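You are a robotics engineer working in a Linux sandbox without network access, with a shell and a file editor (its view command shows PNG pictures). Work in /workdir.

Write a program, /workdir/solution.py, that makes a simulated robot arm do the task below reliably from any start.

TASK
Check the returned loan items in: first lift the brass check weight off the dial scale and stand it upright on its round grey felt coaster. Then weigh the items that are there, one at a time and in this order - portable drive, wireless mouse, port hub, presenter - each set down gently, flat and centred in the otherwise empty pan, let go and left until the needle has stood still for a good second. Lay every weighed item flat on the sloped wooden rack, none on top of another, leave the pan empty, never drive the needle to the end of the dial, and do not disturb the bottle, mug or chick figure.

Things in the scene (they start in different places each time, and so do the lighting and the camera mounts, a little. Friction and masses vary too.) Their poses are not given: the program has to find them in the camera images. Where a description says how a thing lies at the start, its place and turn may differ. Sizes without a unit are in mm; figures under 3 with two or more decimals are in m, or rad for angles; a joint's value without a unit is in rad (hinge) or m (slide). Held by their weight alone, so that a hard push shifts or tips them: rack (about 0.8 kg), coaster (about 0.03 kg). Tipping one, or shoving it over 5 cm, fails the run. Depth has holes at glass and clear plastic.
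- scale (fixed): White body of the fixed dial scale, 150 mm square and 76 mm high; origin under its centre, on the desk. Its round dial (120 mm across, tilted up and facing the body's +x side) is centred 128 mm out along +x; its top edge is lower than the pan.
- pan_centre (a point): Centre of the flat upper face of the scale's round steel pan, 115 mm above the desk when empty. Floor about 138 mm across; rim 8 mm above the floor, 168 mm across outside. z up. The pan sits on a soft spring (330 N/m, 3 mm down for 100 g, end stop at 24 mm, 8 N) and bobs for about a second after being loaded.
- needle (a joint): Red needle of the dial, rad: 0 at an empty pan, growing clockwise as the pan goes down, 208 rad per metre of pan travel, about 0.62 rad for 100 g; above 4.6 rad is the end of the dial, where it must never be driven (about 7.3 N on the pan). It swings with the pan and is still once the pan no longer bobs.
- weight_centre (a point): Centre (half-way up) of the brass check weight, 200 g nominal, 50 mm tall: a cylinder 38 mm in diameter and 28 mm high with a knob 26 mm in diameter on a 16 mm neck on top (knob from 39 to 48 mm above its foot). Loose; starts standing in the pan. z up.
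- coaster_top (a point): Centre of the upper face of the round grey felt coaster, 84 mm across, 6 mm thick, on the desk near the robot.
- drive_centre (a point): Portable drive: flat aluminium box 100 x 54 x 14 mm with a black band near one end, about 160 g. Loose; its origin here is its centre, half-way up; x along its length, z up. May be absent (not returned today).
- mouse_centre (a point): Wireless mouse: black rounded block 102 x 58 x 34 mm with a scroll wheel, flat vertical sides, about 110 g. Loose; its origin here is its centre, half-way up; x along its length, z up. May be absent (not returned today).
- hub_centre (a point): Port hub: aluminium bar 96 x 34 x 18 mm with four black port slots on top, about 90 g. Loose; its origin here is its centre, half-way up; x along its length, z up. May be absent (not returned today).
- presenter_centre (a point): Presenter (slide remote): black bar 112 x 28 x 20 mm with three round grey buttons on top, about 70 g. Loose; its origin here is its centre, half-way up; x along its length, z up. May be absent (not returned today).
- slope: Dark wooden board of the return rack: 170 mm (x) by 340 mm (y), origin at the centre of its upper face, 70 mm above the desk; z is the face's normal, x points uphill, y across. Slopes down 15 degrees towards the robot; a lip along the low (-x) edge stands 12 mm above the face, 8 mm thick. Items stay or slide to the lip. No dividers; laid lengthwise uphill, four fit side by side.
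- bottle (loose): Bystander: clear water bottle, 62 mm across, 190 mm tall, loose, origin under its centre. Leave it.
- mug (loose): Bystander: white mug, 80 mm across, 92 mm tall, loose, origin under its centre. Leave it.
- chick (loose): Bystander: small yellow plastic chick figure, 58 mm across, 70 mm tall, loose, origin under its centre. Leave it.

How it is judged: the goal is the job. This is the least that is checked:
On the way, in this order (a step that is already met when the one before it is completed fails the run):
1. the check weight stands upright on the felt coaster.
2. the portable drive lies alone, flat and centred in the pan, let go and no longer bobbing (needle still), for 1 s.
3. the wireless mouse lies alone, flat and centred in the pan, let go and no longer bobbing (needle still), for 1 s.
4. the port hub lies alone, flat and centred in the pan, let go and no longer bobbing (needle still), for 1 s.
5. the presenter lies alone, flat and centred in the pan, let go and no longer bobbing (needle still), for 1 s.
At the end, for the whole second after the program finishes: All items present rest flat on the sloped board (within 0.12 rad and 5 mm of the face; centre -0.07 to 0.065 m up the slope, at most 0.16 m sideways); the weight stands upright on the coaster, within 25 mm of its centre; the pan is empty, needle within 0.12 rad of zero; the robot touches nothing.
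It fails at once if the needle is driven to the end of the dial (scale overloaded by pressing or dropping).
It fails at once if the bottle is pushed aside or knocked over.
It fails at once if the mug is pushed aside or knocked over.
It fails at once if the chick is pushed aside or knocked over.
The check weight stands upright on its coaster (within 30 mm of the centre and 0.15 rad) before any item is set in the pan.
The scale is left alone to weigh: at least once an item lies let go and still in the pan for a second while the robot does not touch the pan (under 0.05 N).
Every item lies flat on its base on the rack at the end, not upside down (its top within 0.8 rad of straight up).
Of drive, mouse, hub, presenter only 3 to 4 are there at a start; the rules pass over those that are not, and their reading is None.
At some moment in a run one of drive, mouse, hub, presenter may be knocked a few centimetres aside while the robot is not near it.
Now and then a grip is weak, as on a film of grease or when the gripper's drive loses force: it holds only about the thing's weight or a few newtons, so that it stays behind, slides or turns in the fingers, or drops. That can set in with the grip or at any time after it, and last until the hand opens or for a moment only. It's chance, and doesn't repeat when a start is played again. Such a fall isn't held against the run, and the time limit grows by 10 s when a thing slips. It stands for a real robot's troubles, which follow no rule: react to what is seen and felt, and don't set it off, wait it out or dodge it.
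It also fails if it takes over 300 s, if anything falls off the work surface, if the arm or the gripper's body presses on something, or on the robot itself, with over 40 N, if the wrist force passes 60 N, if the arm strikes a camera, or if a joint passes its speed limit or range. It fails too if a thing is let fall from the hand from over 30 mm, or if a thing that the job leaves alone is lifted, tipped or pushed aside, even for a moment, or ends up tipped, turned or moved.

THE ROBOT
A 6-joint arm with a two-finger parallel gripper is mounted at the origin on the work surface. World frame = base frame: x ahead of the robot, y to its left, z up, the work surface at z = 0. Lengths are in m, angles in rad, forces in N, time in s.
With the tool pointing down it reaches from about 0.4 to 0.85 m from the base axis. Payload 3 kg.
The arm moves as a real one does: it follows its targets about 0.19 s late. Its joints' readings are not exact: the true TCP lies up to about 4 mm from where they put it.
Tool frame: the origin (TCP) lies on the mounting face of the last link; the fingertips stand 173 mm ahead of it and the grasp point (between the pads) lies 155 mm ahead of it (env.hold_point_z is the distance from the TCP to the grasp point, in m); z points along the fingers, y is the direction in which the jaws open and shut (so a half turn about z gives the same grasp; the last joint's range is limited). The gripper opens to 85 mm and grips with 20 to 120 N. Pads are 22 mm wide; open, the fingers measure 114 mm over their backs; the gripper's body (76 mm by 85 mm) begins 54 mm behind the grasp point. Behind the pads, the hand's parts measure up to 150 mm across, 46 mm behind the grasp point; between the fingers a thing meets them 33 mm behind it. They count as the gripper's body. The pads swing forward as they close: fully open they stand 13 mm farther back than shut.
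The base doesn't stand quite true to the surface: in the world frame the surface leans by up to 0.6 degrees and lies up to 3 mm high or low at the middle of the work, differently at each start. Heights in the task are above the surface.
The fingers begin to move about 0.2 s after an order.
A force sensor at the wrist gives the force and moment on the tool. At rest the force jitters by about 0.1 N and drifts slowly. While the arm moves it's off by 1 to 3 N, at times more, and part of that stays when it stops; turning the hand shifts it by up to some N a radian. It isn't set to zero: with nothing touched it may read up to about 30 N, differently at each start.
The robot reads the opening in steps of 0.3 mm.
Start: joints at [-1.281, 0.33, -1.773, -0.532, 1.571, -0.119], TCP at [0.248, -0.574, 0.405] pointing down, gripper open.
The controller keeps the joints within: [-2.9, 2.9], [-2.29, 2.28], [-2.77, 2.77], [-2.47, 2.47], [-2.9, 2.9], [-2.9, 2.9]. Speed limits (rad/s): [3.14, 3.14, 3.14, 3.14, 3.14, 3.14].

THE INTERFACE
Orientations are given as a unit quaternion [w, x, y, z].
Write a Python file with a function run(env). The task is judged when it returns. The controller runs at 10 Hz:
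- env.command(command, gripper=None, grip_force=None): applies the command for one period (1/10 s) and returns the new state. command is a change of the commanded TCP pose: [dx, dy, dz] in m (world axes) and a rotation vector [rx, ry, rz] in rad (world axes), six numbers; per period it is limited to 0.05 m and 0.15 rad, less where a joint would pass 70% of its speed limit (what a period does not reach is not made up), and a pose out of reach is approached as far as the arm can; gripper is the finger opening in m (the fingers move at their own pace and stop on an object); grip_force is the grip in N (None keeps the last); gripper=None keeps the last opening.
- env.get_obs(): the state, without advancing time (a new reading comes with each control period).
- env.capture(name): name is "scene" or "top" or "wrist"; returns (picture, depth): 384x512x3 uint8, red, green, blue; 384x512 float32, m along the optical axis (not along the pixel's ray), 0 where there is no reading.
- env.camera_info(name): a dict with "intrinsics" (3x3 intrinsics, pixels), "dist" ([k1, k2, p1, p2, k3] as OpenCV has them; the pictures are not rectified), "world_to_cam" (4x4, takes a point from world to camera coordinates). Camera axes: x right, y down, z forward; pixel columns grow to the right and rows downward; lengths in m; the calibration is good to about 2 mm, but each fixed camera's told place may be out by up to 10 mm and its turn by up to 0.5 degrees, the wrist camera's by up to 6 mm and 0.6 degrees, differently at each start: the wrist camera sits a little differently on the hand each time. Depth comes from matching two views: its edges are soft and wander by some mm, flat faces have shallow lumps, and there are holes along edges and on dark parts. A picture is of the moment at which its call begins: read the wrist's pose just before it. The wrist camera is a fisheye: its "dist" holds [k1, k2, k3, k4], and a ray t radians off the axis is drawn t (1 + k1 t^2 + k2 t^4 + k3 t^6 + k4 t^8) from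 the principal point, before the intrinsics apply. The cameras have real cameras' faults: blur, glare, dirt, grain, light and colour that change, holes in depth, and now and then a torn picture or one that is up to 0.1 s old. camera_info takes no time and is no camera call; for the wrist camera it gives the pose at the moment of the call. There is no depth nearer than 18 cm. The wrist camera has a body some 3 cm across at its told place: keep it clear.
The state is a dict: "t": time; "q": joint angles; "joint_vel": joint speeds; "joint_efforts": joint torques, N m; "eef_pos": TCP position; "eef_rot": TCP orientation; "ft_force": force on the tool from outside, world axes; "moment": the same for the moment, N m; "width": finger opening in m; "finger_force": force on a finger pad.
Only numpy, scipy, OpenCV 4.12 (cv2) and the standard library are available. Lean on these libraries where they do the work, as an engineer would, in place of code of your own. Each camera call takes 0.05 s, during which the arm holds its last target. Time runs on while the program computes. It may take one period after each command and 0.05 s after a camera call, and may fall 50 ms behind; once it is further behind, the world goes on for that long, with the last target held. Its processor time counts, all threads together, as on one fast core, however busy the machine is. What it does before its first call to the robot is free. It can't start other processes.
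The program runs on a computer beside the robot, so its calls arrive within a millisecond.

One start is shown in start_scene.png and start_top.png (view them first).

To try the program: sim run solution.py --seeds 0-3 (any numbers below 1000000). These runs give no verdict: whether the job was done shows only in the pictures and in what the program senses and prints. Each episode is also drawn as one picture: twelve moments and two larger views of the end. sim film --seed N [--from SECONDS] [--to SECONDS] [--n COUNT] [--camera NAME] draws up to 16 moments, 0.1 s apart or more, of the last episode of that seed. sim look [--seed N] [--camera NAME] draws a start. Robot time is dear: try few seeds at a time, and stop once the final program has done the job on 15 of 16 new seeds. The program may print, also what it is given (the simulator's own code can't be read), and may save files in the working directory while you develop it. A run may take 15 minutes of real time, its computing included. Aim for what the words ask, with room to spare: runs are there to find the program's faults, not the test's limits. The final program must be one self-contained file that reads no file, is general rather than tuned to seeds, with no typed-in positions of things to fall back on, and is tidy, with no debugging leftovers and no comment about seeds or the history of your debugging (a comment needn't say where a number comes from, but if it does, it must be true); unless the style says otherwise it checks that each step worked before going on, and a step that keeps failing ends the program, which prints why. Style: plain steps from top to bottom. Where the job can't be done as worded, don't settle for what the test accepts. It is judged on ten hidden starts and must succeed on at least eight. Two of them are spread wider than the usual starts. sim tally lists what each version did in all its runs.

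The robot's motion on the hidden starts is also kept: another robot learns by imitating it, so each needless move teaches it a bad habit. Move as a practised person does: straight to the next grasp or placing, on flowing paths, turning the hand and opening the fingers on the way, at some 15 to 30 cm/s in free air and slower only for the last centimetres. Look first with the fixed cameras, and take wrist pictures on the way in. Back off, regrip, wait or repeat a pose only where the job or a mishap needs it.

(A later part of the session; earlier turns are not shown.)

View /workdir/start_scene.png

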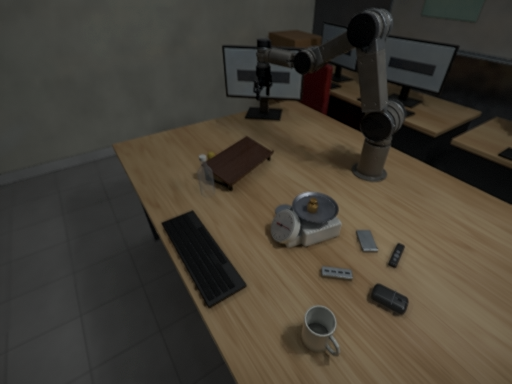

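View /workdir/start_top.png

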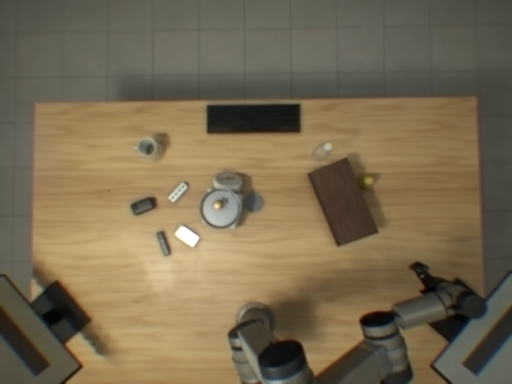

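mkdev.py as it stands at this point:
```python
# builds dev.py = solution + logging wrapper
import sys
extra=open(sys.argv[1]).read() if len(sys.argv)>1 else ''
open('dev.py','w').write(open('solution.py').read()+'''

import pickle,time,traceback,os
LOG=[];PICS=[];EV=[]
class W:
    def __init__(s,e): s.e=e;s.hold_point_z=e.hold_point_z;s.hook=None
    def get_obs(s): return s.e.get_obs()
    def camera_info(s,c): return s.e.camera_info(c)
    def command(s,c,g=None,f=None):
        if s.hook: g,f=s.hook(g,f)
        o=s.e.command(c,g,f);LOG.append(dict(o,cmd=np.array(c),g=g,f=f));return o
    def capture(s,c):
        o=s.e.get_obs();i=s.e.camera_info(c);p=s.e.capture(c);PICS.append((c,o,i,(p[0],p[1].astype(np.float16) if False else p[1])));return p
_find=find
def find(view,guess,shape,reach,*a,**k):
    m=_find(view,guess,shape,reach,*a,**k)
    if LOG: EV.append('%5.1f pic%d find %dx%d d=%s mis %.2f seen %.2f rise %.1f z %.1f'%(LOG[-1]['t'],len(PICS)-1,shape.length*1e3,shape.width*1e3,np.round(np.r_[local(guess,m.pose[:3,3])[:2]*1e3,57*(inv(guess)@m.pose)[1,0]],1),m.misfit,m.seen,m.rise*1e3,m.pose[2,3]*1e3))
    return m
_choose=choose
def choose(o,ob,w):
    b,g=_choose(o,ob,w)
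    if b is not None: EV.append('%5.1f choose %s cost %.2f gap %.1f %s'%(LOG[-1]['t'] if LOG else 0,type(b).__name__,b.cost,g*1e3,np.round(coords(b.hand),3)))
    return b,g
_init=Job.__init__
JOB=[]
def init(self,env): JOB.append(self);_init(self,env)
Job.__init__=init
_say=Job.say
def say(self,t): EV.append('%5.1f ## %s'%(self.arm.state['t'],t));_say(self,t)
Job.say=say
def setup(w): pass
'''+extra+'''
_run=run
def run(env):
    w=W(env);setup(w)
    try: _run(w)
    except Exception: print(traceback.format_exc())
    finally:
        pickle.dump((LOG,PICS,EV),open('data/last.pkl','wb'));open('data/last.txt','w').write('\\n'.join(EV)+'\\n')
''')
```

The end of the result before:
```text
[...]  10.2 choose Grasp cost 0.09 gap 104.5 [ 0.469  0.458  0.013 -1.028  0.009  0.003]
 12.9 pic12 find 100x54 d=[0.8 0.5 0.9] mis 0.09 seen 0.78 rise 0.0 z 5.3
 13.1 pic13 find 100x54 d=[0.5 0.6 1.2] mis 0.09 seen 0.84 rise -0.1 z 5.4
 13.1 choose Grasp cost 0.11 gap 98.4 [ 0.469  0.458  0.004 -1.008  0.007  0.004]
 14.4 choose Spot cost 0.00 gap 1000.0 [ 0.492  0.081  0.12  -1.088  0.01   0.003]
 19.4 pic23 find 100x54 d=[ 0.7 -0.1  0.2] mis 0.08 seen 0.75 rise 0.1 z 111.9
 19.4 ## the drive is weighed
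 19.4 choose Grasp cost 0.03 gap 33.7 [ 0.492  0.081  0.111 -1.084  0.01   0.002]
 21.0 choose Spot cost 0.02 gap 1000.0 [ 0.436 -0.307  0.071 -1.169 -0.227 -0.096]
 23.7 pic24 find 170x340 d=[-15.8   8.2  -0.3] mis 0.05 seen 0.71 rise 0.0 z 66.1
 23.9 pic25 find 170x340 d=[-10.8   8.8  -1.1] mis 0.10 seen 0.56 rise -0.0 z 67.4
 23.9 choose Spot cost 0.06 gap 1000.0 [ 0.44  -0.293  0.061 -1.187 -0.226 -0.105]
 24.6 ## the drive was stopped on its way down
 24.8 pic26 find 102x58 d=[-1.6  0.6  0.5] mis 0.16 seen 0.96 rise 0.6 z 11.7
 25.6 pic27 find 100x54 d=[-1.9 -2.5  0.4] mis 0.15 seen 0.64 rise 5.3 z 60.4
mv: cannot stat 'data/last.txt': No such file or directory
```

View /workdir/pics/film_18_0.png

```bash
cd /workdir; df -h . | tail -1; python3 - <<'E'
s=open('mkdev.py').read()
s=s.replace("""pickle.dump((LOG,PICS,EV),open('data/last.pkl','wb'));open('data/last.txt','w').write('\\\\n'.join(EV)+'\\\\n')""","""open('data/last/ev.txt','w').write('\\\\n'.join(EV)+'\\\\n')""")
s=s.replace("PICS.append((c,o,i,(p[0],p[1].astype(np.float16) if False else p[1])));return p","PICS.append((c,o,i,p));return p")
s=s.replace("""+'\\\\n')\n""","""+'\\\\n');pickle.dump(LOG,open('data/last/log.pkl','wb'))
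        for i,p in enumerate(PICS): pickle.dump(p,open('data/last/%d.pkl'%i,'wb'))
""")
open('mkdev.py','w').write(s)
E
tail -8 mkdev.py
cat > go.sh <<'E'
#!/bin/bash
for s in "$@"; do rm -rf data/last data/r$s; mkdir data/last; sim run dev.py --seeds $s; mv data/last data/r$s; done
E
sed -i "s#^LOG,PICS,EV=.*#LOG=pickle.load(open(f'data/r{sys.argv[1]}/log.pkl','rb'))#; s#PICS\[i\]#pickle.load(open(f'data/r{sys.argv[1]}/{i}.pkl','rb'))#" show.py tr.py
rm data/run0.*; python3 mkdev.py; ./go.sh 3 4 11; cat data/r{3,4,11}/ev.txt
```

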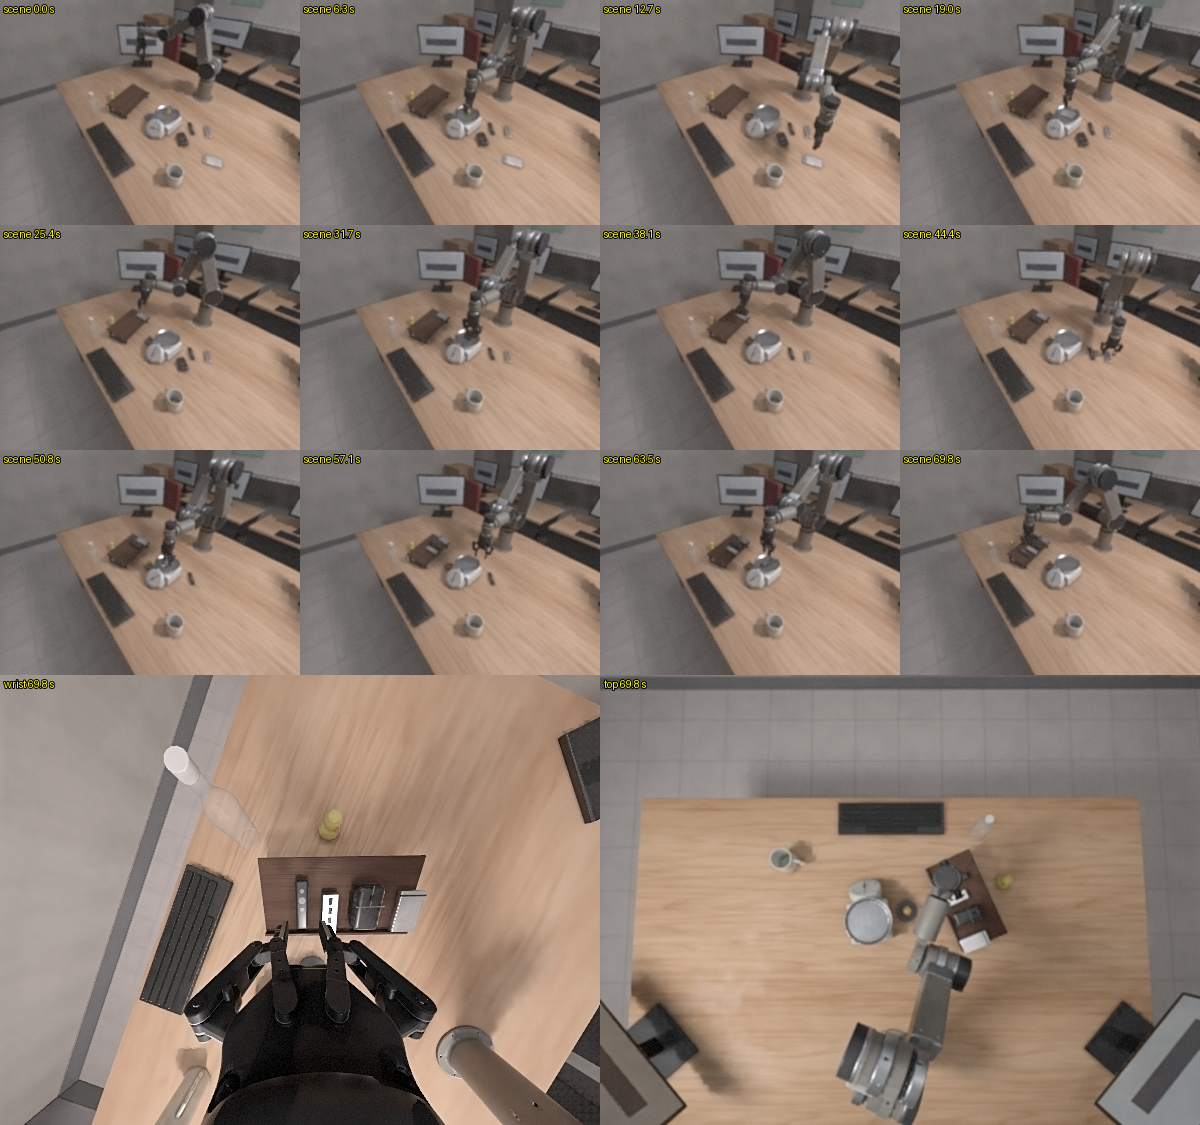

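```text
/dev/vda        252G  2.2G   80G   3% /
def run(env):
    w=W(env);setup(w)
    try: _run(w)
    except Exception: print(traceback.format_exc())
    finally:
        open('data/last/ev.txt','w').write('\\n'.join(EV)+'\\n');pickle.dump(LOG,open('data/last/log.pkl','wb'))
        for i,p in enumerate(PICS): pickle.dump(p,open('data/last/%d.pkl'%i,'wb'))
''')
seed 3: ran (75.16 s, 2.01 s of it while the program computed)
  peaks (forces smoothed over 0.04 s; joint_speed as a share of its limit): {'wrist_N': 6.97, 'joint_speed': 0.25}
  printed:
      0.0 s  found: drive, mouse, hub, presenter
     10.6 s  the check weight is on the coaster
     19.3 s  the drive is weighed
     25.7 s  the drive is on the rack
     35.2 s  the mouse is weighed
     41.7 s  the mouse is on the rack
     50.9 s  the hub is weighed
     56.9 s  the hub is on the rack
     67.4 s  the presenter is weighed
     73.4 s  the presenter is on the rack
     73.5 s  done
seed 3 drawn, picture: /workdir/pics/film_19_3.png
1 run
seed 4: ran (72.11 s, 2.11 s of it while the program computed)
  peaks (forces smoothed over 0.04 s; joint_speed as a share of its limit): {'wrist_N': 5.62, 'joint_speed': 0.4}
  printed:
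      0.0 s  found: drive, mouse, hub, presenter
     11.3 s  the check weight is on the coaster
     18.8 s  the drive is weighed
     25.0 s  the drive is on the rack
     35.1 s  the mouse is weighed
     41.1 s  the mouse is on the rack
     50.5 s  the hub is weighed
     56.1 s  the hub is on the rack
     64.8 s  the presenter is weighed
     70.4 s  the presenter is on the rack
     70.5 s  done
seed 4 drawn, picture: /workdir/pics/film_20_4.png
1 run
seed 11: ran (75.9 s, 3.1 s of it while the program computed)
  peaks (forces smoothed over 0.04 s; joint_speed as a share of its limit): {'wrist_N': 57.01, 'joint_speed': 0.3}
  printed:
      0.0 s  found: drive, mouse, hub, presenter
      8.3 s  the check weight was stopped on its way down
      9.6 s  the check weight is on the coaster
     18.4 s  the drive is weighed
     24.6 s  the drive is on the rack
     34.7 s  the mouse is weighed
     40.8 s  the mouse is on the rack
     50.8 s  the hub is weighed
     56.4 s  the hub is on the rack
     67.4 s  the presenter is weighed
     72.7 s  the presenter is on the rack
     72.9 s  done
seed 11 drawn, picture: /workdir/pics/film_21_11.png
1 run
  0.0 ## found: drive, mouse, hub, presenter
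  0.0 choose Grasp cost 0.35 gap 1000.0 [ 0.487  0.027  0.115 -1.162 -0.     0.   ]
  2.8 pic6 find 170x340 d=[-9.4  6.   0.1] mis 0.17 seen 0.91 rise 0.0 z 64.3
  3.1 pic7 find 170x340 d=[-9.5  5.8 -0.2] mis 0.19 seen 0.95 rise 0.0 z 63.7
  3.3 pic8 find 170x340 d=[-12.6   5.8   0.1] mis 0.21 seen 0.97 rise -0.0 z 62.4
  5.1 pic9 find 168x168 d=[-6.   9.7 -0. ] mis 0.16 seen 0.90 rise -0.8 z -5.4
  5.2 pic10 find 168x168 d=[-5.6  9.6 -0. ] mis 0.16 seen 0.89 rise -0.8 z -5.3
  5.2 pic10 find 26x26 d=[-0.   3.1  0. ] mis 0.10 seen 1.00 rise 1.9 z 103.7
  5.2 choose Grasp cost 0.00 gap 1000.0 [ 0.481  0.039  0.11  -1.162  0.007 -0.007]
  6.8 choose Spot cost 0.00 gap 34.5 [ 0.543 -0.116  0.008 -1.162  0.006 -0.008]
  8.5 pic11 find 84x84 d=[ 0.7  1.2 -0. ] mis 0.10 seen 0.87 rise -0.1 z -3.9
  8.6 pic12 find 84x84 d=[0.7 1.2 0. ] mis 0.10 seen 0.76 rise -0.1 z -3.8
  8.6 choose Spot cost 0.00 gap 33.7 [ 0.544 -0.115  0.01  -1.162  0.007 -0.009]
  9.6 pic13 find 100x54 d=[ 2.2 -1.1 -1.1] mis 0.18 seen 0.96 rise -0.7 z -5.0
 10.6 pic14 find 26x26 d=[-0.2  0.   0. ] mis 0.11 seen 1.00 rise 1.8 z 1.9
 10.6 ## the check weight is on the coaster
 10.6 choose Grasp cost 1.01 gap 88.8 [ 0.289  0.323 -0.006  0.385  0.008 -0.005]
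 13.1 pic15 find 100x54 d=[-3.8 -5.4  3.4] mis 0.08 seen 1.00 rise 0.0 z -5.4
 13.2 pic16 find 100x54 d=[-4.  -5.6  3.1] mis 0.09 seen 1.00 rise -0.0 z -5.2
 13.2 choose Grasp cost 0.65 gap 96.5 [ 0.287  0.316 -0.006  0.44   0.005 -0.004]
 14.5 choose Spot cost 0.00 gap 1000.0 [ 0.496  0.035  0.104 -0.364  0.007 -0.007]
 19.3 pic25 find 100x54 d=[ 2.   0.6 -0.1] mis 0.07 seen 0.98 rise 0.1 z 106.0
 19.3 ## the drive is weighed
 19.3 choose Grasp cost 0.24 gap 1000.0 [ 0.498  0.035  0.105 -0.367  0.007 -0.007]
 20.9 choose Spot cost 0.24 gap 1000.0 [ 0.39  -0.461  0.057 -1.168 -0.232 -0.115]
 23.6 pic26 find 170x340 d=[ 1.4 -1.2  0.6] mis 0.14 seen 0.79 rise -0.0 z 64.7
 23.8 pic27 find 170x340 d=[ 1.9 -0.8  0.5] mis 0.13 seen 0.79 rise 0.0 z 65.0
 23.8 choose Spot cost 0.03 gap 1000.0 [ 0.391 -0.464  0.059 -1.16  -0.231 -0.114]
 24.8 pic28 find 102x58 d=[0.  0.1 0.6] mis 0.11 seen 0.96 rise 0.7 z -3.2
 25.7 pic29 find 100x54 d=[-18.5   0.8  -1. ] mis 0.17 seen 0.96 rise 0.0 z 54.1
 25.7 ## the drive is on the rack
 25.7 choose Grasp cost 0.01 gap 83.7 [ 0.639  0.247 -0.002 -1.14   0.005 -0.007]
 29.1 pic30 find 102x58 d=[ 2.8  1.1 -0.8] mis 0.07 seen 0.96 rise -0.3 z -2.1
 29.3 pic31 find 102x58 d=[ 2.8  1.6 -0.7] mis 0.07 seen 0.96 rise -0.3 z -2.0
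 29.3 choose Grasp cost 0.04 gap 84.2 [ 6.420e-01  2.450e-01 -1.000e-03 -1.152e+00  6.000e-03 -6.000e-03]
 30.7 choose Spot cost 0.00 gap 1000.0 [ 0.495  0.036  0.108 -1.156  0.007 -0.007]
 35.2 pic39 find 102x58 d=[0.2 0.9 0.3] mis 0.06 seen 0.94 rise -0.3 z 107.1
 35.2 ## the mouse is weighed
 35.2 choose Grasp cost 0.02 gap 1000.0 [ 0.497  0.035  0.108 -1.15   0.007 -0.007]
 36.9 choose Spot cost 1.56 gap 5.1 [ 0.464 -0.432  0.063 -1.16  -0.23  -0.114]
 39.5 pic40 find 170x340 d=[ 0.2 -0.6 -0.4] mis 0.12 seen 0.74 rise 0.1 z 64.6
 39.7 pic41 find 170x340 d=[ 0.6 -0.6 -0.5] mis 0.10 seen 0.74 rise 0.1 z 64.8
 39.7 pic41 find 100x54 d=[ 1.6 -1.3  1.1] mis 0.08 seen 0.83 rise -0.1 z 54.3
 39.7 choose Spot cost 1.53 gap 5.0 [ 0.461 -0.433  0.062 -1.169 -0.23  -0.113]
 40.7 pic42 find 96x34 d=[-0.6  0.5  2.9] mis 0.15 seen 0.92 rise -0.7 z -4.3
 41.7 pic43 find 102x58 d=[-17.3   0.8   0.2] mis 0.07 seen 0.97 rise -0.2 z 55.2
 41.7 ## the mouse is on the rack
 41.7 choose Grasp cost 1.33 gap 26.7 [ 4.730e-01  1.940e-01  1.000e-03 -1.048e+00 -2.120e-01 -1.340e-01]
 44.7 pic44 find 96x34 d=[-0.7 -0.9 -4.8] mis 0.11 seen 1.00 rise 0.3 z -4.4
 44.9 pic45 find 96x34 d=[-0.3 -0.6 -4.9] mis 0.09 seen 1.00 rise 0.2 z -4.2
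 44.9 choose Grasp cost 1.52 gap 26.3 [ 4.720e-01  1.940e-01  1.000e-03 -1.134e+00 -2.210e-01 -1.120e-01]
 46.2 choose Spot cost 0.00 gap 1000.0 [ 0.496  0.035  0.113 -1.153 -0.221 -0.109]
 50.9 pic54 find 96x34 d=[-0.4 -0.2  0.6] mis 0.09 seen 0.94 rise 0.3 z 107.8
 50.9 ## the hub is weighed
 50.9 choose Grasp cost 0.04 gap 1000.0 [ 0.495  0.035  0.111 -1.141  0.007 -0.007]
 52.4 choose Spot cost 3.25 gap 6.1 [ 0.528 -0.401  0.064 -1.169 -0.23  -0.113]
 54.9 pic55 find 170x340 d=[-0.7 -0.5 -0.2] mis 0.12 seen 0.71 rise 0.1 z 64.1
 55.0 pic56 find 170x340 d=[-0.4 -0.1 -0.3] mis 0.12 seen 0.70 rise 0.1 z 64.3
 55.0 pic56 find 100x54 d=[-2.1  0.1 -0.6] mis 0.20 seen 0.97 rise -0.1 z 53.5
 55.0 pic56 find 102x58 d=[ 0.1 -0.1  0.2] mis 0.09 seen 0.88 rise -0.2 z 55.1
 55.0 choose Spot cost 3.26 gap 6.1 [ 0.528 -0.4    0.064 -1.174 -0.23  -0.112]
 56.0 pic57 find 112x28 d=[-65.7  39.9   5.1] mis 0.14 seen 0.91 rise 0.2 z -3.3
 56.9 pic58 find 96x34 d=[-16.6   0.8  -0.5] mis 0.14 seen 0.88 rise 0.3 z 55.3
 56.9 ## the hub is on the rack
 56.9 choose Grasp cost 0.29 gap 1000.0 [ 0.379  0.49   0.    -0.724  0.008 -0.007]
 60.8 pic59 find 112x28 d=[ 4.2 -3.6 -3. ] mis 0.07 seen 0.98 rise 0.0 z -4.0
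 60.9 pic60 find 112x28 d=[ 3.8 -3.5 -3.1] mis 0.07 seen 0.93 rise 0.4 z -3.9
 60.9 choose Grasp cost 0.28 gap 1000.0 [ 0.379  0.485 -0.    -0.779  0.004 -0.005]
 62.2 choose Spot cost 0.00 gap 1000.0 [ 0.496  0.035  0.111 -0.976  0.008 -0.007]
 67.4 pic69 find 112x28 d=[0.6 0.9 0.4] mis 0.06 seen 0.87 rise 0.5 z 108.2
 67.4 ## the presenter is weighed
 67.4 choose Grasp cost 0.08 gap 1000.0 [ 0.497  0.035  0.112 -0.97   0.007 -0.007]
 69.0 choose Spot cost 4.56 gap 6.3 [ 0.587 -0.385  0.067 -1.174 -0.229 -0.112]
 71.4 pic70 find 170x340 d=[-0.5 -0.8  0. ] mis 0.12 seen 0.62 rise 0.1 z 64.0
 71.6 pic71 find 170x340 d=[-0.3 -0.6 -0.1] mis 0.12 seen 0.63 rise 0.1 z 64.2
 71.6 pic71 find 100x54 d=[-0.9 -0.3  0.8] mis 0.24 seen 0.99 rise 0.0 z 53.1
 71.6 pic71 find 102x58 d=[ 0.1 -0.4 -0.1] mis 0.16 seen 0.96 rise -0.5 z 55.0
 71.6 pic71 find 96x34 d=[ 1.1 -1.2  1.1] mis 0.09 seen 0.87 rise 0.1 z 55.5
 71.6 choose Spot cost 4.50 gap 6.5 [ 0.586 -0.385  0.067 -1.175 -0.231 -0.112]
 73.4 pic72 find 112x28 d=[-17.9   0.2   0.6] mis 0.08 seen 0.76 rise 0.2 z 57.7
 73.4 ## the presenter is on the rack
 73.5 ## done
  0.0 ## found: drive, mouse, hub, presenter
  0.0 choose Grasp cost 0.35 gap 1000.0 [ 0.589  0.105  0.115 -1.162 -0.     0.   ]
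  4.4 pic6 find 170x340 d=[5.3 6.8 0.9] mis 0.22 seen 0.99 rise -0.0 z 71.4
  4.6 pic7 find 170x340 d=[3.7 6.1 1.3] mis 0.21 seen 0.99 rise 0.0 z 70.7
  4.9 pic8 find 170x340 d=[-0.6  6.  -0.4] mis 0.17 seen 0.94 rise 0.0 z 69.4
  5.7 pic9 find 168x168 d=[ 0.6  4.7 -0. ] mis 0.17 seen 0.89 rise -1.3 z 1.7
  5.9 pic10 find 168x168 d=[1.1 4.4 0. ] mis 0.17 seen 0.88 rise -1.2 z 1.7
  5.9 pic10 find 26x26 d=[-0.9 -0.8 -0. ] mis 0.08 seen 1.00 rise 1.4 z 110.3
  5.9 choose Grasp cost 0.00 gap 1000.0 [ 0.589  0.108  0.117 -1.162  0.004  0.01 ]
  7.4 choose Spot cost 0.10 gap 12.1 [ 0.412  0.089  0.018 -1.511  0.003  0.01 ]
  9.0 pic11 find 84x84 d=[-1.  -4.2 -0. ] mis 0.11 seen 0.89 rise -0.1 z 3.2
  9.2 pic12 find 84x84 d=[-0.8 -4.3  0. ] mis 0.11 seen 0.83 rise -0.1 z 3.3
  9.2 choose Spot cost 0.00 gap 13.2 [ 0.411  0.085  0.017 -1.511  0.003  0.009]
 10.2 pic13 find 100x54 d=[3.2 0.4 0.5] mis 0.20 seen 1.00 rise 0.0 z 4.5
 11.3 pic14 find 26x26 d=[ 0.2 -0.1  0. ] mis 0.09 seen 1.00 rise 1.1 z 9.0
 11.3 ## the check weight is on the coaster
 11.3 choose Grasp cost 0.25 gap 98.8 [ 0.337  0.275  0.003 -1.729  0.004  0.01 ]
 12.7 pic15 find 100x54 d=[-11.2  -1.9   3.6] mis 0.07 seen 1.00 rise -0.0 z 3.2
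 12.9 pic16 find 100x54 d=[-11.2  -2.1   3.2] mis 0.08 seen 1.00 rise -0.1 z 3.3
 12.9 choose Grasp cost 0.32 gap 106.1 [ 0.337  0.263  0.002 -1.673  0.002  0.01 ]
 14.2 choose Spot cost 0.00 gap 1000.0 [ 0.581  0.093  0.111 -1.417  0.006  0.011]
 18.8 pic25 find 100x54 d=[-0.3  1.4 -0.2] mis 0.08 seen 0.98 rise 0.0 z 112.3
 18.8 ## the drive is weighed
 18.8 choose Grasp cost 0.09 gap 1000.0 [ 0.583  0.094  0.111 -1.421  0.004  0.01 ]
 20.3 choose Spot cost 0.24 gap 1000.0 [ 0.333 -0.268  0.072 -1.161 -0.233 -0.094]
 22.9 pic26 find 170x340 d=[5.6 1.8 0. ] mis 0.08 seen 0.71 rise -0.0 z 73.2
 23.0 pic27 find 170x340 d=[ 6.1  1.5 -0.1] mis 0.07 seen 0.70 rise 0.0 z 73.6
 23.0 choose Spot cost 0.10 gap 1000.0 [ 0.334 -0.274  0.075 -1.162 -0.232 -0.096]
 24.1 pic28 find 102x58 d=[0.5 0.7 0.9] mis 0.12 seen 1.00 rise -2.9 z 4.4
 25.0 pic29 find 100x54 d=[-37.    1.   -0.2] mis 0.08 seen 0.85 rise 0.0 z 65.2
 25.0 ## the drive is on the rack
 25.0 choose Grasp cost 0.80 gap 46.5 [0.495 0.502 0.006 0.073 0.004 0.01 ]
 28.5 pic30 find 102x58 d=[-2.3 -1.1  0.4] mis 0.07 seen 0.97 rise -0.3 z 2.1
 28.6 pic31 find 102x58 d=[-1.8 -0.7 -0.4] mis 0.08 seen 1.00 rise -0.3 z 2.1
 28.6 choose Grasp cost 0.39 gap 44.0 [ 0.493  0.501  0.003  0.065 -0.001  0.014]
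 30.0 choose Spot cost 0.00 gap 1000.0 [ 0.581  0.093  0.114 -0.548  0.005  0.011]
 35.1 pic40 find 102x58 d=[0.8 1.3 0.6] mis 0.06 seen 0.95 rise -0.2 z 113.1
 35.1 ## the mouse is weighed
 35.1 choose Grasp cost 0.22 gap 1000.0 [ 0.583  0.094  0.114 -0.537  0.004  0.01 ]
 36.8 choose Spot cost 1.75 gap 5.1 [ 0.4   -0.224  0.072 -1.162 -0.233 -0.097]
 39.0 pic41 find 170x340 d=[-1.1 -1.  -0.1] mis 0.11 seen 0.71 rise 0.1 z 72.6
 39.2 pic42 find 170x340 d=[-0.7 -1.1 -0.2] mis 0.09 seen 0.71 rise 0.1 z 72.9
 39.2 pic42 find 100x54 d=[ 0.3 -1.3  0.8] mis 0.07 seen 0.82 rise -0.1 z 65.2
 39.2 choose Spot cost 1.57 gap 5.0 [ 0.398 -0.224  0.071 -1.165 -0.233 -0.095]
 40.1 pic43 find 96x34 d=[-0.  -1.4 -2.9] mis 0.18 seen 0.92 rise 0.9 z 5.0
 41.1 pic44 find 102x58 d=[-6.9  1.7  0. ] mis 0.08 seen 0.96 rise -0.3 z 67.0
 41.1 ## the mouse is on the rack
 41.1 choose Grasp cost 0.01 gap 1000.0 [ 0.377  0.44   0.008 -1.156  0.006  0.008]
 44.1 pic45 find 96x34 d=[ 3.  -2.5  0.6] mis 0.09 seen 0.99 rise 0.2 z 2.8
 44.3 pic46 find 96x34 d=[ 3.7 -2.6  0.2] mis 0.10 seen 0.99 rise 0.2 z 2.9
 44.3 choose Grasp cost 0.02 gap 1000.0 [ 3.760e-01  4.360e-01  6.000e-03 -1.151e+00  1.000e-03  1.200e-02]
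 45.6 choose Spot cost 0.00 gap 1000.0 [ 0.58   0.095  0.117 -1.157  0.005  0.011]
 50.5 pic55 find 96x34 d=[ 0.4  0.5 -0.3] mis 0.10 seen 0.95 rise 0.3 z 114.7
 50.5 ## the hub is weighed
 50.5 choose Grasp cost 0.02 gap 1000.0 [ 0.582  0.093  0.118 -1.163  0.004  0.01 ]
 52.0 choose Spot cost 3.30 gap 5.3 [ 0.466 -0.191  0.072 -1.165 -0.233 -0.095]
 54.1 pic56 find 170x340 d=[-0.4 -0.5 -0.3] mis 0.13 seen 0.64 rise 0.1 z 72.6
 54.2 pic57 find 170x340 d=[-0.1 -0.1 -0.3] mis 0.11 seen 0.66 rise 0.1 z 72.8
 54.2 pic57 find 100x54 d=[-2.   0.3  0.2] mis 0.21 seen 0.91 rise -0.1 z 64.6
 54.2 pic57 find 102x58 d=[ 0.7 -0.  -0.2] mis 0.07 seen 0.89 rise -0.4 z 67.3
 54.2 choose Spot cost 3.32 gap 5.3 [ 0.466 -0.191  0.072 -1.171 -0.234 -0.095]
 55.2 pic58 find 112x28 d=[3.9 0.3 0.3] mis 0.16 seen 0.95 rise 1.6 z 2.5
 56.1 pic59 find 96x34 d=[-16.5   0.3  -0.7] mis 0.12 seen 0.81 rise 0.3 z 63.5
 56.1 ## the hub is on the rack
 56.1 choose Grasp cost 1.12 gap 49.0 [0.589 0.377 0.006 0.555 0.005 0.011]
 58.8 pic60 find 112x28 d=[-6.9 -2.8  2.1] mis 0.06 seen 0.99 rise 0.2 z 1.8
 58.9 pic61 find 112x28 d=[-6.7 -2.9  2.3] mis 0.07 seen 0.94 rise 0.2 z 1.8
 58.9 choose Grasp cost 0.65 gap 55.3 [ 0.585  0.371  0.005  0.595 -0.001  0.014]
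 60.2 choose Spot cost 0.00 gap 1000.0 [ 0.58   0.093  0.117 -0.287  0.005  0.012]
 64.8 pic70 find 112x28 d=[1.5 0.  0.4] mis 0.06 seen 0.91 rise 0.3 z 114.4
 64.8 ## the presenter is weighed
 64.8 choose Grasp cost 0.30 gap 1000.0 [ 0.583  0.093  0.118 -0.279  0.004  0.01 ]
 66.4 choose Spot cost 4.77 gap 3.9 [ 0.521 -0.176  0.074 -1.171 -0.233 -0.095]
 68.3 pic71 find 170x340 d=[-0.4 -0.3  0. ] mis 0.12 seen 0.56 rise 0.1 z 72.7
 68.5 pic72 find 170x340 d=[ 0.  -0.4  0.1] mis 0.12 seen 0.58 rise 0.1 z 72.8
 68.5 pic72 find 100x54 d=[0.2 0.9 0.7] mis 0.23 seen 0.71 rise -0.1 z 64.6
 68.5 pic72 find 102x58 d=[-0.3 -0.1  0.4] mis 0.14 seen 1.00 rise -0.5 z 67.3
 68.5 pic72 find 96x34 d=[ 1.4 -0.8  1.5] mis 0.10 seen 0.77 rise 0.2 z 64.0
 68.5 choose Spot cost 4.56 gap 6.7 [ 0.524 -0.175  0.074 -1.17  -0.232 -0.094]
 70.4 pic73 find 112x28 d=[-3.5  0.3  0. ] mis 0.06 seen 0.84 rise 0.4 z 68.5
 70.4 ## the presenter is on the rack
 70.5 ## done
  0.0 ## found: drive, mouse, hub, presenter
  0.0 choose Grasp cost 0.35 gap 1000.0 [ 0.519 -0.086  0.115 -1.162 -0.     0.   ]
  3.0 pic6 find 170x340 d=[ 1.6 10.9 -0.4] mis 0.21 seen 0.99 rise 0.0 z 64.5
  3.3 pic7 find 170x340 d=[-2.  10.8 -0.6] mis 0.21 seen 0.98 rise -0.0 z 63.3
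  3.5 pic8 find 170x340 d=[-4.9  9.6 -1.8] mis 0.16 seen 0.88 rise 0.0 z 62.4
  4.3 pic9 find 168x168 d=[6.8 5.6 0. ] mis 0.17 seen 0.92 rise -1.2 z -4.4
  4.4 pic10 find 168x168 d=[ 6.8  5.7 -0. ] mis 0.17 seen 0.89 rise -1.2 z -4.3
  4.4 pic10 find 26x26 d=[ 1.  -0.9  0. ] mis 0.12 seen 1.00 rise 1.4 z 104.3
  4.4 choose Grasp cost 0.00 gap 1000.0 [ 5.260e-01 -8.100e-02  1.110e-01 -1.162e+00  1.000e-03 -2.000e-03]
  6.0 choose Spot cost 0.00 gap 13.3 [ 4.960e-01  5.400e-02  1.000e-02 -1.162e+00 -1.000e-03 -3.000e-03]
  7.6 pic11 find 84x84 d=[ 3.4 -6.5 -0. ] mis 0.10 seen 0.76 rise -0.0 z -4.0
  7.7 pic12 find 84x84 d=[ 3.7 -7.  -0. ] mis 0.10 seen 0.67 rise -0.1 z -3.9
  7.7 choose Spot cost 0.00 gap 13.1 [ 0.5    0.047  0.01  -1.162 -0.002 -0.002]
  8.3 ## the check weight was stopped on its way down
  8.6 pic13 find 100x54 d=[ 0.7 -1.3  0.8] mis 0.23 seen 0.93 rise -1.0 z -3.9
  9.6 pic14 find 26x26 d=[ 0.7  2.3 -0. ] mis 0.09 seen 1.00 rise 1.0 z 1.8
  9.6 ## the check weight is on the coaster
  9.6 choose Grasp cost 1.02 gap 43.7 [ 0.565  0.351 -0.005  0.401  0.001 -0.002]
 11.6 pic15 find 100x54 d=[-0.2 -2.6  5.7] mis 0.08 seen 0.99 rise -0.0 z -4.7
 11.8 pic16 find 100x54 d=[-0.1 -2.7  5.6] mis 0.08 seen 1.00 rise -0.1 z -4.6
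 11.8 choose Grasp cost 0.80 gap 43.8 [ 0.566  0.348 -0.006  0.499 -0.     0.001]
 13.1 choose Spot cost 0.00 gap 1000.0 [ 0.509 -0.095  0.105 -0.34   0.001 -0.002]
 18.4 pic25 find 100x54 d=[ 0.6  0.  -0.2] mis 0.08 seen 0.99 rise -0.0 z 106.3
 18.4 ## the drive is weighed
 18.4 choose Grasp cost 0.26 gap 1000.0 [ 0.509 -0.095  0.105 -0.343  0.001 -0.002]
 19.9 choose Spot cost 0.25 gap 1000.0 [ 0.242 -0.419  0.058 -1.179 -0.238 -0.105]
 22.4 pic26 find 170x340 d=[8.1 1.  0.5] mis 0.11 seen 0.80 rise -0.0 z 67.1
 22.5 pic27 find 170x340 d=[8.1 0.3 0.8] mis 0.14 seen 0.81 rise -0.0 z 67.2
 22.5 choose Spot cost 0.04 gap 1000.0 [ 0.245 -0.428  0.062 -1.164 -0.239 -0.108]
 23.7 pic28 find 102x58 d=[-1.4 -0.2 -1.6] mis 0.12 seen 0.90 rise -1.0 z -4.1
 24.6 pic29 find 100x54 d=[-18.1   0.9  -0.5] mis 0.16 seen 0.95 rise 0.0 z 57.1
 24.6 ## the drive is on the rack
 24.6 choose Grasp cost 1.29 gap 16.5 [ 0.47   0.27  -0.003  0.827  0.    -0.002]
 28.0 pic30 find 102x58 d=[ 1.3 -4.5  0.4] mis 0.08 seen 0.99 rise -0.3 z -5.0
 28.1 pic31 find 102x58 d=[ 1.3 -4.4  0.7] mis 0.08 seen 1.00 rise -0.3 z -4.9
 28.1 choose Grasp cost 0.64 gap 20.5 [ 0.474  0.268 -0.004  0.84   0.     0.001]
 29.6 choose Spot cost 0.00 gap 1000.0 [ 0.509 -0.095  0.109 -0.162  0.001 -0.002]
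 34.7 pic40 find 102x58 d=[0.4 1.4 0.4] mis 0.06 seen 0.97 rise -0.3 z 107.3
 34.7 ## the mouse is weighed
 34.7 choose Grasp cost 0.33 gap 1000.0 [ 0.509 -0.094  0.109 -0.154  0.001 -0.002]
 36.3 choose Spot cost 1.86 gap 5.2 [ 0.319 -0.396  0.065 -1.164 -0.239 -0.108]
 38.6 pic41 find 170x340 d=[-0.  -0.2 -0.7] mis 0.10 seen 0.75 rise 0.1 z 66.6
 38.7 pic42 find 170x340 d=[ 0.3 -0.2 -0.6] mis 0.11 seen 0.76 rise 0.1 z 66.9
 38.7 pic42 find 100x54 d=[ 0.8 -1.6  0.9] mis 0.12 seen 0.90 rise 0.1 z 57.1
 38.7 choose Spot cost 1.53 gap 5.0 [ 0.316 -0.397  0.065 -1.175 -0.239 -0.107]
 39.8 pic43 find 96x34 d=[49.9  5.8  5.4] mis 0.17 seen 0.99 rise -0.9 z -4.1
 40.8 pic44 find 102x58 d=[-2.2  1.2  0.2] mis 0.08 seen 0.96 rise -0.4 z 61.3
 40.8 ## the mouse is on the rack
 40.8 choose Grasp cost 0.92 gap 39.5 [ 0.426  0.353 -0.001  0.241  0.001 -0.002]
 44.2 pic45 find 96x34 d=[ 0.9 -1.2 -4.7] mis 0.10 seen 1.00 rise 0.1 z -5.4
 44.3 pic46 find 96x34 d=[ 1.1 -1.5 -4.4] mis 0.10 seen 1.00 rise 0.0 z -5.3
 44.3 choose Grasp cost 0.64 gap 40.3 [ 0.427  0.352 -0.002  0.163 -0.001  0.001]
 45.6 choose Spot cost 0.00 gap 1000.0 [ 0.508 -0.095  0.111 -0.505  0.001 -0.002]
 50.8 pic55 find 96x34 d=[ 1.9  0.5 -0.1] mis 0.09 seen 0.95 rise 0.3 z 108.9
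 50.8 ## the hub is weighed
 50.8 choose Grasp cost 0.20 gap 1000.0 [ 0.51  -0.095  0.112 -0.507  0.001 -0.002]
 52.4 choose Spot cost 3.44 gap 5.8 [ 0.384 -0.366  0.066 -1.175 -0.239 -0.107]
 54.4 pic56 find 170x340 d=[-0.6 -0.5 -0.2] mis 0.14 seen 0.68 rise 0.1 z 66.3
 54.6 pic57 find 170x340 d=[-0.2 -0.7 -0.1] mis 0.12 seen 0.68 rise 0.1 z 66.5
 54.6 pic57 find 100x54 d=[-2.3  0.3 -0.4] mis 0.21 seen 0.95 rise -0.1 z 56.4
 54.6 pic57 find 102x58 d=[ 0.5 -0.5  0.3] mis 0.09 seen 0.85 rise -0.3 z 61.5
 54.6 choose Spot cost 3.25 gap 5.6 [ 0.384 -0.366  0.066 -1.178 -0.238 -0.106]
 55.5 pic58 find 112x28 d=[1.2 0.5 2. ] mis 0.14 seen 0.91 rise 0.8 z -4.0
 56.4 pic59 find 96x34 d=[-16.4   0.8  -0.6] mis 0.13 seen 0.88 rise 0.2 z 57.1
 56.4 ## the hub is on the rack
 56.4 choose Grasp cost 0.30 gap 1000.0 [ 0.395  0.49  -0.001 -0.714  0.003 -0.003]
 60.2 pic60 find 112x28 d=[ 2.4 -1.7  0.2] mis 0.07 seen 0.98 rise 0.2 z -5.9
 60.4 pic61 find 112x28 d=[ 2.4 -1.9  0.2] mis 0.06 seen 0.99 rise 0.2 z -5.8
 60.4 choose Grasp cost 0.15 gap 1000.0 [ 0.395  0.487 -0.002 -0.711 -0.003  0.   ]
 61.7 choose Spot cost 0.00 gap 1000.0 [ 0.508 -0.094  0.112 -0.944  0.002 -0.002]
 67.4 pic70 find 112x28 d=[ 1.4  0.5 -0. ] mis 0.06 seen 0.95 rise 0.3 z 109.3
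 67.4 ## the presenter is weighed
 67.4 choose Grasp cost 0.07 gap 1000.0 [ 0.51  -0.096  0.113 -0.945  0.001 -0.002]
 68.9 choose Spot cost 4.57 gap 6.4 [ 0.442 -0.349  0.068 -1.178 -0.238 -0.106]
 70.8 pic71 find 170x340 d=[-0.6 -0.2 -0.2] mis 0.13 seen 0.60 rise 0.1 z 66.0
 70.9 pic72 find 170x340 d=[-0.4 -0.2 -0.1] mis 0.13 seen 0.60 rise 0.1 z 66.2
 70.9 pic72 find 100x54 d=[-0.3 -0.1 -0.2] mis 0.23 seen 0.94 rise 0.0 z 56.2
 70.9 pic72 find 102x58 d=[ 0.1 -0.4 -0.5] mis 0.15 seen 1.00 rise -0.4 z 61.3
 70.9 pic72 find 96x34 d=[ 1.1 -1.2  1.5] mis 0.09 seen 0.89 rise 0.1 z 57.4
 70.9 choose Spot cost 4.50 gap 6.6 [ 0.441 -0.349  0.068 -1.179 -0.238 -0.105]
 72.7 pic73 find 112x28 d=[-2.   0.4  0.2] mis 0.06 seen 0.88 rise 0.1 z 63.0
 72.7 ## the presenter is on the rack
 72.9 ## done
```

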